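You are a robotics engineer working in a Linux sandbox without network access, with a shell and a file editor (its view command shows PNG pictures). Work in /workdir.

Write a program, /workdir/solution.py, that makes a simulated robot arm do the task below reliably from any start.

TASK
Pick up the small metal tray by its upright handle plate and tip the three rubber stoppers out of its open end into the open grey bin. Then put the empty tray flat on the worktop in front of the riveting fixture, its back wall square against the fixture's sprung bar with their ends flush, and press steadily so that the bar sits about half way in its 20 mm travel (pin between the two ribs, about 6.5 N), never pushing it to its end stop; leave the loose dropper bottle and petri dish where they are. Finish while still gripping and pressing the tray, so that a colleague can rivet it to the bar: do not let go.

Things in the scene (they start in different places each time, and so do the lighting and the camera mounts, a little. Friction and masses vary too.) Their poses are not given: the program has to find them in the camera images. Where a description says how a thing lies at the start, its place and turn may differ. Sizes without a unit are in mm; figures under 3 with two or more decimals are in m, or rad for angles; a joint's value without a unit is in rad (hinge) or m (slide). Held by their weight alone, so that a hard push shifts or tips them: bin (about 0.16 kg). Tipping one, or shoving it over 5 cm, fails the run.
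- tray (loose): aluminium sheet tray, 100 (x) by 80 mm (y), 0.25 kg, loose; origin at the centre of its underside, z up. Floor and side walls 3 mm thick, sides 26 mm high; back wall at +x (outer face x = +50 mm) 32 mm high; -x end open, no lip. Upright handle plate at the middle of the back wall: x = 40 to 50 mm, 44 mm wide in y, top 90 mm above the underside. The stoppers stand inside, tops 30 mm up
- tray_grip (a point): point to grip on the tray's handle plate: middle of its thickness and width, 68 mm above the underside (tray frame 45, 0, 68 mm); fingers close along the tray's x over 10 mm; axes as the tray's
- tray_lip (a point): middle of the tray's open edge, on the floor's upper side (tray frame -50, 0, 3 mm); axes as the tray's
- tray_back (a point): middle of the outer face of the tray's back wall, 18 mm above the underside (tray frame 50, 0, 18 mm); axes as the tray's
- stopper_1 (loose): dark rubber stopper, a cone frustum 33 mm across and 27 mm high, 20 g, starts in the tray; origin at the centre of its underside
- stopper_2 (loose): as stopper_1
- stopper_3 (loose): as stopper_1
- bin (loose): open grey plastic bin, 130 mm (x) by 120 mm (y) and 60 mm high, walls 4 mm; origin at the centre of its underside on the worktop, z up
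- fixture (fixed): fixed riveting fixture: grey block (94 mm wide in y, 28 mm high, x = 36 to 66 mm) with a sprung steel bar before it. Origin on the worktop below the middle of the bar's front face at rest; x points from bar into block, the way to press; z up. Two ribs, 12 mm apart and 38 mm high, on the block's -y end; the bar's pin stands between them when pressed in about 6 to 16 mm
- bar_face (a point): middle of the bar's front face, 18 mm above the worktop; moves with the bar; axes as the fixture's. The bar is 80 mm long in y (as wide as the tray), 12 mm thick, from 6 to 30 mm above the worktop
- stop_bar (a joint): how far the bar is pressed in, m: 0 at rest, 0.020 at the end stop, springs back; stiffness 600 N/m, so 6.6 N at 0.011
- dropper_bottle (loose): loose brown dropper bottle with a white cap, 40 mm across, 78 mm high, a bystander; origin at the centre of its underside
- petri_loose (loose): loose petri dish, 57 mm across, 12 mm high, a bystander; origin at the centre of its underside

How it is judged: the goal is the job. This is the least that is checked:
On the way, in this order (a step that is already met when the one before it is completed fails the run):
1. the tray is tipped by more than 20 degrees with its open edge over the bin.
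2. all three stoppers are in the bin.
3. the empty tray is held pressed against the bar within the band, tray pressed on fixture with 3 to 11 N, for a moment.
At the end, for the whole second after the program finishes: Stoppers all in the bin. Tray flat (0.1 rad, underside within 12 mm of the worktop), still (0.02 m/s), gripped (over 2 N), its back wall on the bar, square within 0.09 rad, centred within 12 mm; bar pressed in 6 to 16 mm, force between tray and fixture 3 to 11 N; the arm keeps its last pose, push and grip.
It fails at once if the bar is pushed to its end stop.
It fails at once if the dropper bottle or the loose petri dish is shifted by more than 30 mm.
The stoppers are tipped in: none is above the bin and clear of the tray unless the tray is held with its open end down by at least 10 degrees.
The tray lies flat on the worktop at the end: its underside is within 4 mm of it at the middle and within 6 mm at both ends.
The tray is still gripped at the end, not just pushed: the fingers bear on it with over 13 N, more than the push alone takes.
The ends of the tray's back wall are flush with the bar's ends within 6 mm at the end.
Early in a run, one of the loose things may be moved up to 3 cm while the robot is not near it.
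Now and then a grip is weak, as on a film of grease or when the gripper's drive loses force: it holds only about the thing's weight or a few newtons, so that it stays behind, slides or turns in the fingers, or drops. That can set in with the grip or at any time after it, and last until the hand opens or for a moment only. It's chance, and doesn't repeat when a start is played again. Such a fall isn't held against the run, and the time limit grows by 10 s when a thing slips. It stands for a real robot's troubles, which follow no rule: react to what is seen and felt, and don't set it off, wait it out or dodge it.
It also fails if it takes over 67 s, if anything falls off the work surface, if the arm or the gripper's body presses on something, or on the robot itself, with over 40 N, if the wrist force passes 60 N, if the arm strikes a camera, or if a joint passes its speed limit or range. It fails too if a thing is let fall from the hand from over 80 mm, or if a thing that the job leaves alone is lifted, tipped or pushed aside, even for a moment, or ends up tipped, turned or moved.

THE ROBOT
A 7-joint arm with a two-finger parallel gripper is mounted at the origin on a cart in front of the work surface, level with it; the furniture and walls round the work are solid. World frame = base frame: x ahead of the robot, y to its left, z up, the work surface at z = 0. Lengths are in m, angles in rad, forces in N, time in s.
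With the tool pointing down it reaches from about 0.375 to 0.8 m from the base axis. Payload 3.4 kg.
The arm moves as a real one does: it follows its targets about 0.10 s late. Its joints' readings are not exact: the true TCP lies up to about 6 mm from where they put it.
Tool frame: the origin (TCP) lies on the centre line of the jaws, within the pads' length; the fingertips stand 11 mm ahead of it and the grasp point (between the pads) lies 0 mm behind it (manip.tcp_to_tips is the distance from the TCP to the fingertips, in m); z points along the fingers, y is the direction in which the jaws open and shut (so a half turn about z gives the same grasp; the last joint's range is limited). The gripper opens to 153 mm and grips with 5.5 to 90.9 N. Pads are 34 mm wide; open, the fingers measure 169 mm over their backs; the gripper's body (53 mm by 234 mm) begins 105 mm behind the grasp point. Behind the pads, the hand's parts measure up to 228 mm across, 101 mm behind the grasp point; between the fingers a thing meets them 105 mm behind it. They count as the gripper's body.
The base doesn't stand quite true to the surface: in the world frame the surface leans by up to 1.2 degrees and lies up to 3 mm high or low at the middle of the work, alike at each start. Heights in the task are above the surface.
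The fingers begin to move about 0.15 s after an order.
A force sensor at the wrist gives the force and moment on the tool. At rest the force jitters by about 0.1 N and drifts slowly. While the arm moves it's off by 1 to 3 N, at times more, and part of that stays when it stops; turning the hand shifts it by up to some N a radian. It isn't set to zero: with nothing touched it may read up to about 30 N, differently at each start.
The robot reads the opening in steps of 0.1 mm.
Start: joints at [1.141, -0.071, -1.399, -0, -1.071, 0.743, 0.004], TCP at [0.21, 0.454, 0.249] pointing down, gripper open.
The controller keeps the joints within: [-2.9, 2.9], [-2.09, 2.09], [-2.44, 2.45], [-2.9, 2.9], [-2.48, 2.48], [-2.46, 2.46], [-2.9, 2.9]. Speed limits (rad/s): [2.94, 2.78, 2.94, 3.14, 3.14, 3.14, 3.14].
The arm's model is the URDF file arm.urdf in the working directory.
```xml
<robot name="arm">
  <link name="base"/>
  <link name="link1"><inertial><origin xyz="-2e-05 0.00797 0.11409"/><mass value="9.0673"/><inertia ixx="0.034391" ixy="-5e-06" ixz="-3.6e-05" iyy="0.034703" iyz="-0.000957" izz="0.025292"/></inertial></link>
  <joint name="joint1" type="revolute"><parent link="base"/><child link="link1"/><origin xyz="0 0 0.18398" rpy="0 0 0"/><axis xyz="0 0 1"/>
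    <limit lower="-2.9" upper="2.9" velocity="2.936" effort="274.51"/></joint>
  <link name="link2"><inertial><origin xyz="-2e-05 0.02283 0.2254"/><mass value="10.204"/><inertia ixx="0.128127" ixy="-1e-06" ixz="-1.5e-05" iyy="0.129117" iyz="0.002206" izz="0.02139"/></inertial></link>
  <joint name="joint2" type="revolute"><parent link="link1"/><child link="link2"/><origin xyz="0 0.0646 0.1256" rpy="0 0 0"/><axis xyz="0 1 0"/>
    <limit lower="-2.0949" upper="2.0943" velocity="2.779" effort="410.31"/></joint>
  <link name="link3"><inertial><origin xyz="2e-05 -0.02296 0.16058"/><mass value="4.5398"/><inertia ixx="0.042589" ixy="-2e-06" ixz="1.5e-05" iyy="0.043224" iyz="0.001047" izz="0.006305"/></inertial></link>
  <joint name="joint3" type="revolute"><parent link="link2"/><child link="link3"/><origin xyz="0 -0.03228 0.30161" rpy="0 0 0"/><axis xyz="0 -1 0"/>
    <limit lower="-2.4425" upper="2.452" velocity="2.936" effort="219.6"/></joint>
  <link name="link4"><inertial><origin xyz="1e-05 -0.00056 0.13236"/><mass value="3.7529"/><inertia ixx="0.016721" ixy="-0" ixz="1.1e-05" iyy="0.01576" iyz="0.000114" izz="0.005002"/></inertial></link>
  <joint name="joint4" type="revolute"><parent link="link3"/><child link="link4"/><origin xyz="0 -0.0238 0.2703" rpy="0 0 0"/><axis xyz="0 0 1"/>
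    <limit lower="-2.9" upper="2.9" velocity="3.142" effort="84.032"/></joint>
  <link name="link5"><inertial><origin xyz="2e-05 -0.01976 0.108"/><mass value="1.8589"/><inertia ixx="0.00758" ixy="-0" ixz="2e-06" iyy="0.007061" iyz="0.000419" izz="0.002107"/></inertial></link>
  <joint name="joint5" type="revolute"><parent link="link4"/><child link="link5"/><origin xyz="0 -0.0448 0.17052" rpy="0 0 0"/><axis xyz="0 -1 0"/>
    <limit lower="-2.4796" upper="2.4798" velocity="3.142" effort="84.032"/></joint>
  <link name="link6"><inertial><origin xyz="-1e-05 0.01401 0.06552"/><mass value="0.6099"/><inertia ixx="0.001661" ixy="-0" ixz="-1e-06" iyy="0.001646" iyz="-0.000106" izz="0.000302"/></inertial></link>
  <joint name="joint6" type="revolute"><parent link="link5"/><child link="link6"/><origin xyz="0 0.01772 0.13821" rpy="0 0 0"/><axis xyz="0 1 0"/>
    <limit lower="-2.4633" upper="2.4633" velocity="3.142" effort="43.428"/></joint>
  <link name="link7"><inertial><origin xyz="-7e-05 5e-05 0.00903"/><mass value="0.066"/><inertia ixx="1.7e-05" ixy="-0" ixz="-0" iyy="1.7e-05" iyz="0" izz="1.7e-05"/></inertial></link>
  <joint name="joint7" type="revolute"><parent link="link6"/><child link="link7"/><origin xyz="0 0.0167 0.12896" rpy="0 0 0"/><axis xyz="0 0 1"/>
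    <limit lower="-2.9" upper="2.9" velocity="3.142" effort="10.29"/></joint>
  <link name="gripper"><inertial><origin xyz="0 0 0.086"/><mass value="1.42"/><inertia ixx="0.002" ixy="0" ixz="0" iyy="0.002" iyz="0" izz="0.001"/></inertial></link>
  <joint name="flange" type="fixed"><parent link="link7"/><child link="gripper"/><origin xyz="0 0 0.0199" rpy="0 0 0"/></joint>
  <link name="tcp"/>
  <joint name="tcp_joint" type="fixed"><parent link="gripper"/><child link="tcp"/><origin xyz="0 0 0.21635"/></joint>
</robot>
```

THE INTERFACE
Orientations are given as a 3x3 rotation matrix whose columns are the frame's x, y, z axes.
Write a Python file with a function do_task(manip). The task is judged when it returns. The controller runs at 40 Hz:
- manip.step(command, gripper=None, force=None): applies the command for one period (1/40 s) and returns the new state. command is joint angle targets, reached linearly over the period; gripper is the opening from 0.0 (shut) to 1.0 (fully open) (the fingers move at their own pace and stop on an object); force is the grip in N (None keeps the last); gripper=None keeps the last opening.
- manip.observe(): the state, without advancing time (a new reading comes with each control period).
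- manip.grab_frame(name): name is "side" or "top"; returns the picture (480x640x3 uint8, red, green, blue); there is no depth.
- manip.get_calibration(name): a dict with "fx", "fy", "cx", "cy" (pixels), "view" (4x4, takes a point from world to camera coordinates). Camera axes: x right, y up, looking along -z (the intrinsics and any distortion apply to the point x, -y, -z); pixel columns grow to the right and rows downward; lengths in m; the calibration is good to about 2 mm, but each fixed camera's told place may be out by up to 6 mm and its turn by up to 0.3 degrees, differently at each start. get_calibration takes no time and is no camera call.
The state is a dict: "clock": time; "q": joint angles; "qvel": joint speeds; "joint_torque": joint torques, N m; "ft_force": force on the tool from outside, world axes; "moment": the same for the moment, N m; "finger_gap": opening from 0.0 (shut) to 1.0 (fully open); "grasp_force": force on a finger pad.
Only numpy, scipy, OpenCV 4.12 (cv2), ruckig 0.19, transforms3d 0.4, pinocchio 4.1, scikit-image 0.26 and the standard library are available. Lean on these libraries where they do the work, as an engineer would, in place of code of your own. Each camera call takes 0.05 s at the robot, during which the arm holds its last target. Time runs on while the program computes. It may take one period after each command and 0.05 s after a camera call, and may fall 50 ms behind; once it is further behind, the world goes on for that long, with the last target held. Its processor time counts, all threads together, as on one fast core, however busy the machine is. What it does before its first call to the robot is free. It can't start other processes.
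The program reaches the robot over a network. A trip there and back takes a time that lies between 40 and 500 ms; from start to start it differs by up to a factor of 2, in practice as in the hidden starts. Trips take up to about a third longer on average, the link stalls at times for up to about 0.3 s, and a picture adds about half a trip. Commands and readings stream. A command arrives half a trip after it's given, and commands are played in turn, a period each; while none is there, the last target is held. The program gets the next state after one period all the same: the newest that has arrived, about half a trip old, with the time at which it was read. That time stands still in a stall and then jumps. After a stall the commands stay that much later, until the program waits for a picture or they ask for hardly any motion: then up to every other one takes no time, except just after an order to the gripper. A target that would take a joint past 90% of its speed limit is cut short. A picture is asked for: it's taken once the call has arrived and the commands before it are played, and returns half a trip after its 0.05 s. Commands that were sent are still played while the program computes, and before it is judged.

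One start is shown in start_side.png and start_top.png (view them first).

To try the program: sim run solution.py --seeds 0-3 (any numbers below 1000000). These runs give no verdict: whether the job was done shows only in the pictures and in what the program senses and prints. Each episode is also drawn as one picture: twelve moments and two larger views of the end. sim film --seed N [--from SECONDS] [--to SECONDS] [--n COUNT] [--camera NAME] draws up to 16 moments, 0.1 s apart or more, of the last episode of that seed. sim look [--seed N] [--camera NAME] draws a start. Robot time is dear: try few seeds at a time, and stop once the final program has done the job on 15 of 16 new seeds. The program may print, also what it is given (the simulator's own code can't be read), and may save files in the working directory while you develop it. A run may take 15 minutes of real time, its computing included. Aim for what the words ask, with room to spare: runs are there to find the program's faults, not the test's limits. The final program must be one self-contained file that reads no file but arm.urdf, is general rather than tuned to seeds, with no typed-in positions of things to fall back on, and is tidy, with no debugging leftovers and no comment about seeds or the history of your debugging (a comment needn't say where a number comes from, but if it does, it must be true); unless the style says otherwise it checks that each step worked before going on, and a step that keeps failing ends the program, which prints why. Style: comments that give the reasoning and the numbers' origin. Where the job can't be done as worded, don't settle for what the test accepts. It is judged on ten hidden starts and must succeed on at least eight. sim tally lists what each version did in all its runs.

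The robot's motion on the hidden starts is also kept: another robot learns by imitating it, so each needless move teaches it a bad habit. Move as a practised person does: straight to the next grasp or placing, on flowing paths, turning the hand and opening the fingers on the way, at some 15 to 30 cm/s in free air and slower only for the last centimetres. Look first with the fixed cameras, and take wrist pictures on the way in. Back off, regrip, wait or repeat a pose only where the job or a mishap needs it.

View /workdir/start_side.png

View /workdir/start_top.png

```bash
cd /workdir; ls -la; sim --help; sim run --help; sim look --help; sim film --help; nproc; python -V
```

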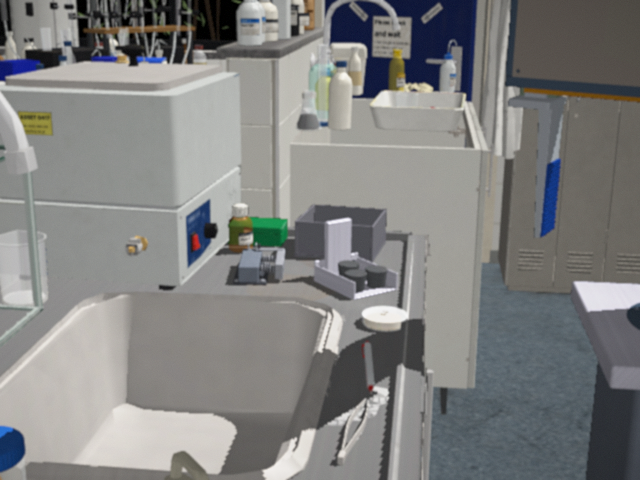

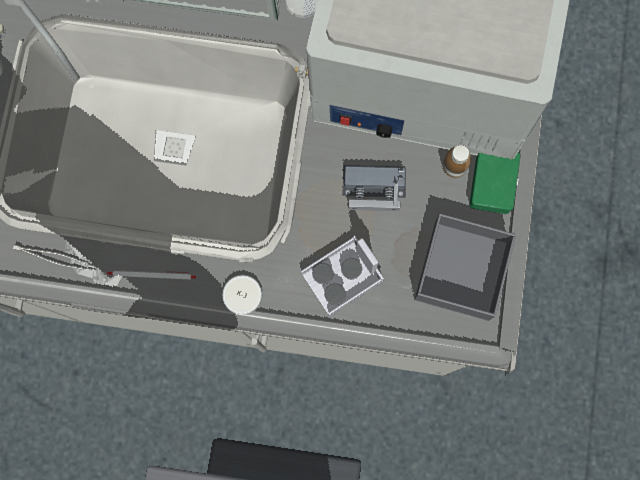

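```text
total 840
drwxr-xr-x  3 agent agent   4096 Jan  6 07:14 .
drwxr-xr-x 23 root  root    4096 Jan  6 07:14 ..
-rw-r--r--  1 agent agent   3488 Jan  1  1970 arm.urdf
drwxr-xr-x  2 agent agent   4096 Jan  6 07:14 pics
-rw-r--r--  1 agent agent 419346 Jan  1  1970 start_side.png
-rw-r--r--  1 agent agent 418116 Jan  1  1970 start_top.png
usage: sim [-h] {run,look,film,tally} ...

positional arguments:
  {run,look,film,tally}

options:
  -h, --help            show this help message and exit
usage: sim run [-h] [--seeds SEEDS] [--film] program

positional arguments:
  program

options:
  -h, --help     show this help message and exit
  --seeds SEEDS
  --film
usage: sim look [-h] [--seed SEED] [--camera CAMERA]

options:
  -h, --help       show this help message and exit
  --seed SEED
  --camera CAMERA
usage: sim film [-h] [--seed SEED] [--from START] [--to STOP] [--n N]
                [--camera CAMERA]

options:
  -h, --help       show this help message and exit
  --seed SEED
  --from START
  --to STOP
  --n N
  --camera CAMERA
4
Python 3.13.15
```

```bash
cd /workdir; for s in 0 1 2 3 4 5 6 7; do sim look --seed $s; done; ls pics; sim tally
```

```text
picture: /workdir/pics/look_1.png
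picture: /workdir/pics/look_2.png
picture: /workdir/pics/look_3.png
picture: /workdir/pics/look_4.png
picture: /workdir/pics/look_5.png
picture: /workdir/pics/look_6.png
picture: /workdir/pics/look_7.png
picture: /workdir/pics/look_8.png
look_1.png
look_2.png
look_3.png
look_4.png
look_5.png
look_6.png
look_7.png
look_8.png
no runs yet
```

View /workdir/pics/look_1.png

```bash
cd /workdir; python -c "
import cv2;print(cv2.imread('pics/look_1.png').shape)"; sim look --seed 0 --camera top;  sim look --seed 0 --camera foo
```

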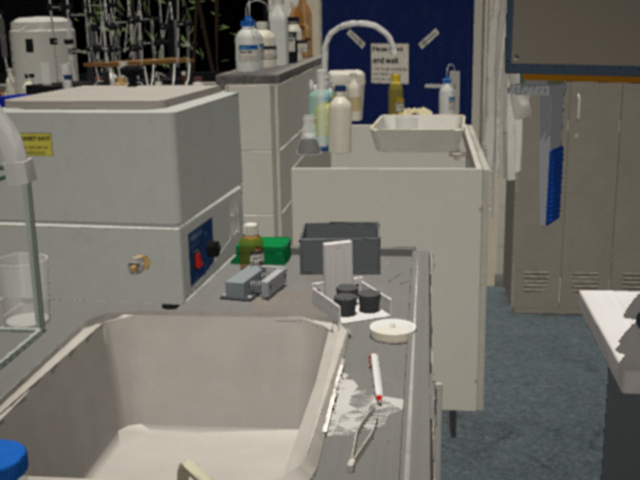

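```text
(480, 640, 3)
picture: /workdir/pics/look_9.png
refused: cameras: side, top
```

```bash
cd /workdir; mkdir -p looks; for s in $(seq 0 23); do for c in top side; do p=$(sim look --seed $s --camera $c | awk '{print $2}'); cp $p looks/${c}_$s.png; done; done
python -c "
import cv2,numpy as np
ims=[cv2.resize(cv2.imread(f'looks/top_{s}.png')[90:390,180:580],None,fx=1.2,fy=1.2,interpolation=cv2.INTER_CUBIC) for s in range(16)]
cv2.imwrite('m.png',np.vstack([np.hstack(ims[i*4:i*4+4]) for i in range(4)]))"
cat > cap.py <<'E'
import numpy as np, pickle, time, os
def do_task(manip):
    s=manip.observe(); print(s); print([a for a in dir(manip) if not a.startswith('_')], manip.tcp_to_tips)
    d={}
    for c in ('top','side'):
        d[c]=manip.grab_frame(c); d[c+'_cal']=manip.get_calibration(c); print(d[c+'_cal'], manip.observe()['clock'])
    d['top2']=manip.grab_frame('top')
    q=s['q']
    for i in range(8):
        s=manip.step(q); print(s['clock'],s['ft_force'],s['q'])
    n=len([f for f in os.listdir('.') if f.startswith('cap_')])
    pickle.dump(d,open(f'cap_{n}.pkl','wb'))
E
sim run cap.py --seeds 0-0
```

View /workdir/m.png

```text
seed 0: ran (2.0 s)
  peaks (forces smoothed over 0.04 s; joint_speed as a share of its limit): {'wrist_N': 0.03, 'joint_speed': 0.0}
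  printed:
    {'clock': 0.0, 'q': array([ 1.14070485e+00, -7.04867902e-02, -1.39861029e+00,  8.68000061e-05,
           -1.07124082e+00,  7.42779564e-01,  3.70702948e-03]), 'qvel': array([-1.46479899e-03, -5.43187864e-04, -9.53872360e-04, -1.39008890e-04,
            6.22368444e-04,  2.01773342e-03,  8.76370474e-05]), 'joint_torque': array([-6.61755585e-01, -3.65198305e+01,  4.32266538e+01, -1.87344988e+00,
            3.28597768e+00,  1.06030211e-03,  2.67863876e-02]), 'ft_force': array([  3.18376456,   6.08546911, -10.19100899]), 'moment': array([ 0.27178994, -0.03833957,  0.06033241]), 'grasp_force': 0.0, 'finger_gap': 0.9998691955526486}
    ['MotionError', 'get_calibration', 'grab_frame', 'observe', 'step', 'tcp_to_tips'] 0.011
    {'fx': 888.0153378534229, 'fy': 888.0153378534229, 'cx': 344.48254088849814, 'cy': 228.34704105831455, 'view': array([[-0.00435847, -0.99996996,  0.00640986, -0.08408456],
           [ 0.98186968, -0.00306467,  0.18953241, -0.55837769],
           [-0.18950707,  0.00711972,  0.98185354, -1.27652464],
           [ 0.        ,  0.        ,  0.        ,  1.        ]])} 0.1167
    {'fx': 898.9748471823094, 'fy': 898.9748471823094, 'cx': 319.2401715732199, 'cy': 243.1849943846452, 'view': array([[-0.99331373, -0.11534955,  0.00472353,  0.51993862],
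           [ 0.03290562, -0.24366878,  0.96930013, -0.11161033],
           [-0.11065735,  0.96297456,  0.24583519, -1.18295789],
           [ 0.        ,  0.        ,  0.        ,  1.        ]])} 0.2667
    0.45 [  3.24685817   6.04751726 -10.10696225] [ 1.14071153e+00 -7.04885552e-02 -1.39860455e+00  8.49392013e-05
     -1.07123980e+00  7.42792393e-01  3.70466427e-03]
    0.475 [  3.18778363   6.00134878 -10.35394454] [ 1.14071097e+00 -7.04814204e-02 -1.39859961e+00  8.33494006e-05
     -1.07124054e+00  7.42786316e-01  3.69727695e-03]
    0.5 [  3.18511266   6.03380614 -10.21426352] [ 1.14071124e+00 -7.04868778e-02 -1.39859707e+00  8.41853406e-05
     -1.07124125e+00  7.42787993e-01  3.69363156e-03]
    0.525 [  3.14871959   6.06149503 -10.32728213] [ 1.14070865e+00 -7.04792211e-02 -1.39860444e+00  8.66472580e-05
     -1.07123925e+00  7.42791647e-01  3.70194396e-03]
    0.55 [  3.13593263   5.94826302 -10.28064185] [ 1.14070954e+00 -7.04840403e-02 -1.39859962e+00  9.00732255e-05
     -1.07124397e+00  7.42787731e-01  3.70038739e-03]
    0.575 [  3.1962142    6.11056204 -10.36174142] [ 1.14071039e+00 -7.04777299e-02 -1.39860094e+00  8.84482032e-05
     -1.07124657e+00  7.42789779e-01  3.70702799e-03]
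    0.6 [  3.16413624   5.97976822 -10.17852174] [ 1.14071356e+00 -7.04793923e-02 -1.39860528e+00  8.57424305e-05
     -1.07124006e+00  7.42789440e-01  3.69916322e-03]
    0.625 [  3.1090621    6.08057764 -10.24828955] [ 1.14070424e+00 -7.04873242e-02 -1.39860056e+00  8.90376520e-05
     -1.07124060e+00  7.42790021e-01  3.69588417e-03]
seed 0 drawn, picture: /workdir/pics/film_1_0.png
1 run
```

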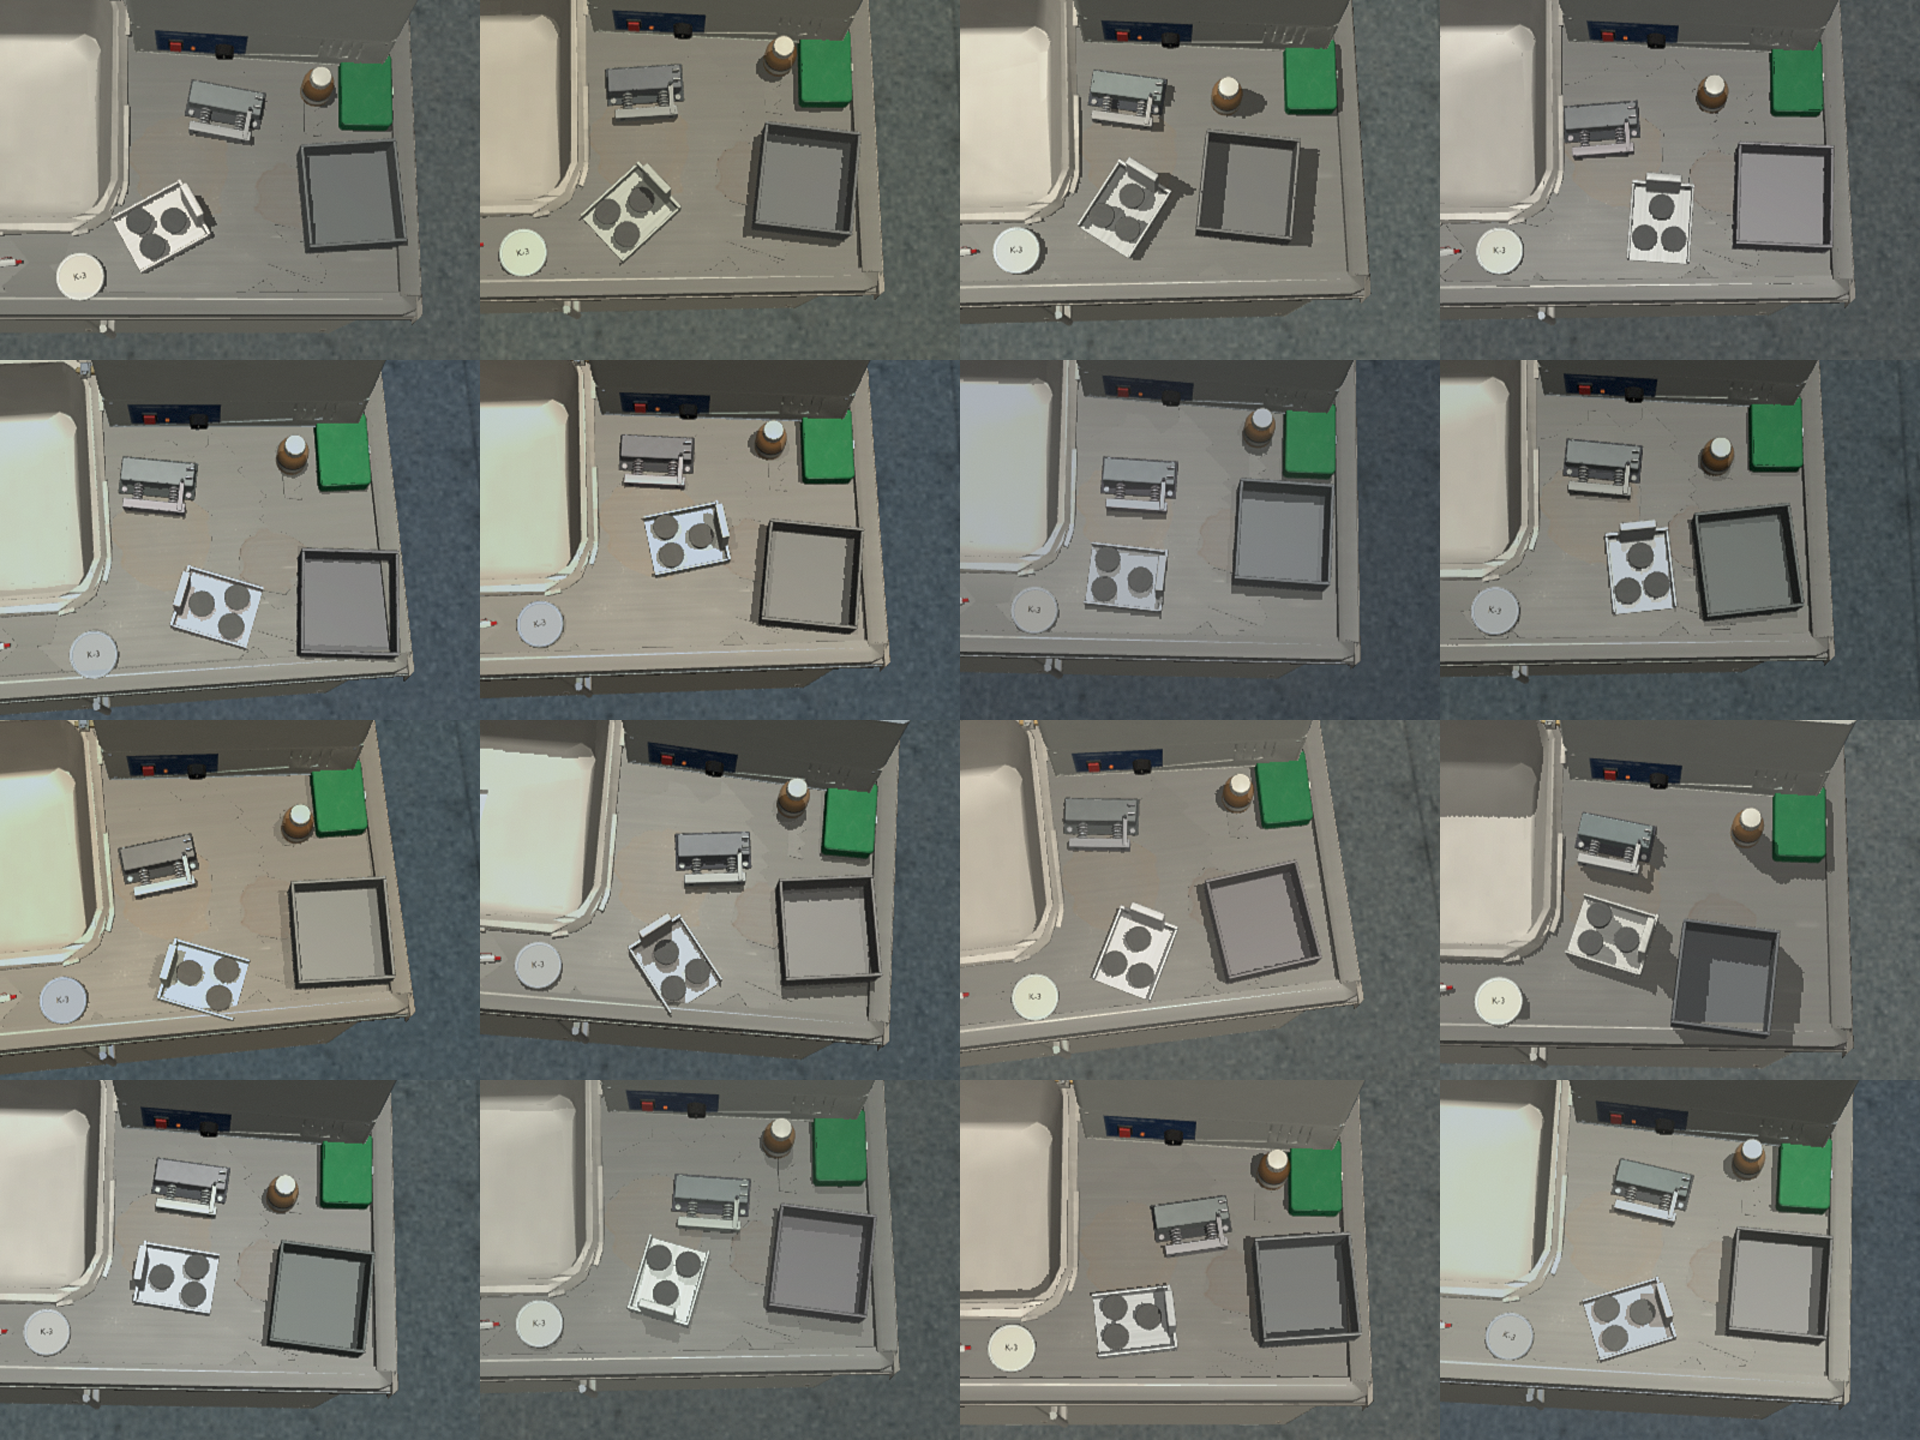

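View /workdir/pics/film_1_0.png

```bash
cd /workdir; mkdir -p data; mv cap_0.pkl data/s0.pkl
cat > cap.py <<'E'
import numpy as np, pickle, time, os
def do_task(manip):
    d={}
    for c in ('top','side'):
        d[c]=manip.grab_frame(c); d[c+'_cal']=manip.get_calibration(c); print(manip.observe()['clock'])
    pickle.dump(d,open(f'cap_{time.time_ns()}.pkl','wb'))
E
sim run cap.py --seeds 1-13 | grep -v peaks | tr '\n' ' '
python - <<'E'
import glob,pickle,cv2,numpy as np,os
for f in glob.glob('cap_*.pkl'):
    d=pickle.load(open(f,'rb'))
    e=[np.abs(cv2.imread(f'looks/top_{s}.png')[...,::-1].astype(float)-d['top']).mean() for s in range(24)]
    s=int(np.argmin(e)); os.rename(f,f'data/s{s}.pkl')
    print(s,round(min(e),2),[ (np.linalg.inv(d[c+'_cal']['view'])[:3,3].round(3), round(d[c+'_cal']['fx'])) for c in('top','side')])
E
```

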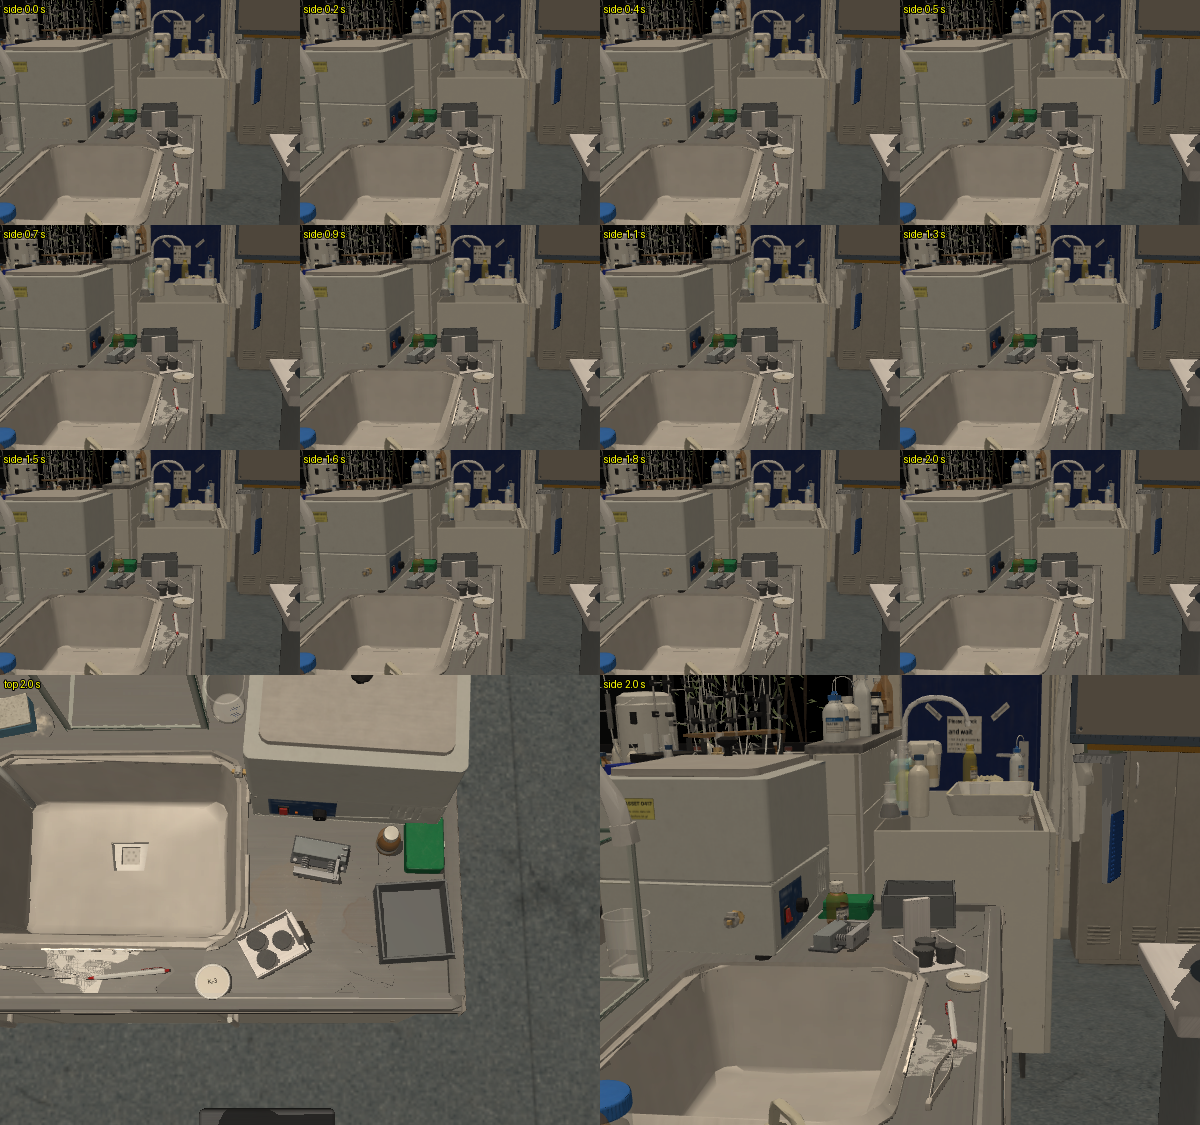

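```text
seed 1: ran (1.58 s)   printed:     0.1167     0.2583 seed 2: ran (1.54 s)   printed:     0.1     0.2167 seed 3: ran (1.59 s)   printed:     0.1167     0.2583 seed 4: ran (1.53 s)   printed:     0.1     0.2083 seed 5: ran (1.6 s)   printed:     0.1167     0.2667 seed 6: ran (1.59 s)   printed:     0.1167     0.2583 seed 7: ran (1.55 s)   printed:     0.1     0.225 seed 8: ran (1.55 s)   printed:     0.1     0.225 seed 9: ran (1.6 s)   printed:     0.1167     0.2667 seed 10: ran (1.58 s)   printed:     0.1167     0.2583 seed 11: ran (1.54 s)   printed:     0.0917     0.2167 seed 12: ran (1.55 s)   printed:     0.1     0.225 seed 13: ran (1.54 s)   printed:     0.0917     0.2167 13 run 5 1.02 [(array([ 0.283, -0.089,  1.382]), 888), (array([0.418, 1.167, 0.405]), 899)]
9 1.02 [(array([ 0.28 , -0.094,  1.38 ]), 888), (array([0.408, 1.152, 0.403]), 899)]
10 0.98 [(array([ 0.295, -0.093,  1.386]), 888), (array([0.404, 1.192, 0.396]), 899)]
13 1.01 [(array([ 0.306, -0.103,  1.362]), 888), (array([0.416, 1.154, 0.401]), 899)]
4 1.0 [(array([ 0.308, -0.089,  1.352]), 888), (array([0.396, 1.178, 0.42 ]), 899)]
3 1.02 [(array([ 0.308, -0.095,  1.379]), 888), (array([0.389, 1.169, 0.412]), 899)]
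2 0.99 [(array([ 0.292, -0.095,  1.384]), 888), (array([0.412, 1.172, 0.414]), 899)]
1 1.0 [(array([ 0.306, -0.087,  1.355]), 888), (array([0.407, 1.177, 0.419]), 899)]
12 1.0 [(array([ 0.287, -0.097,  1.385]), 888), (array([0.412, 1.16 , 0.416]), 899)]
8 1.01 [(array([ 0.281, -0.082,  1.374]), 888), (array([0.418, 1.18 , 0.413]), 899)]
6 1.06 [(array([ 0.291, -0.108,  1.383]), 888), (array([0.393, 1.167, 0.421]), 899)]
7 1.06 [(array([ 0.307, -0.079,  1.352]), 888), (array([0.391, 1.153, 0.391]), 899)]
11 0.99 [(array([ 0.283, -0.091,  1.354]), 888), (array([0.395, 1.169, 0.402]), 899)]
```

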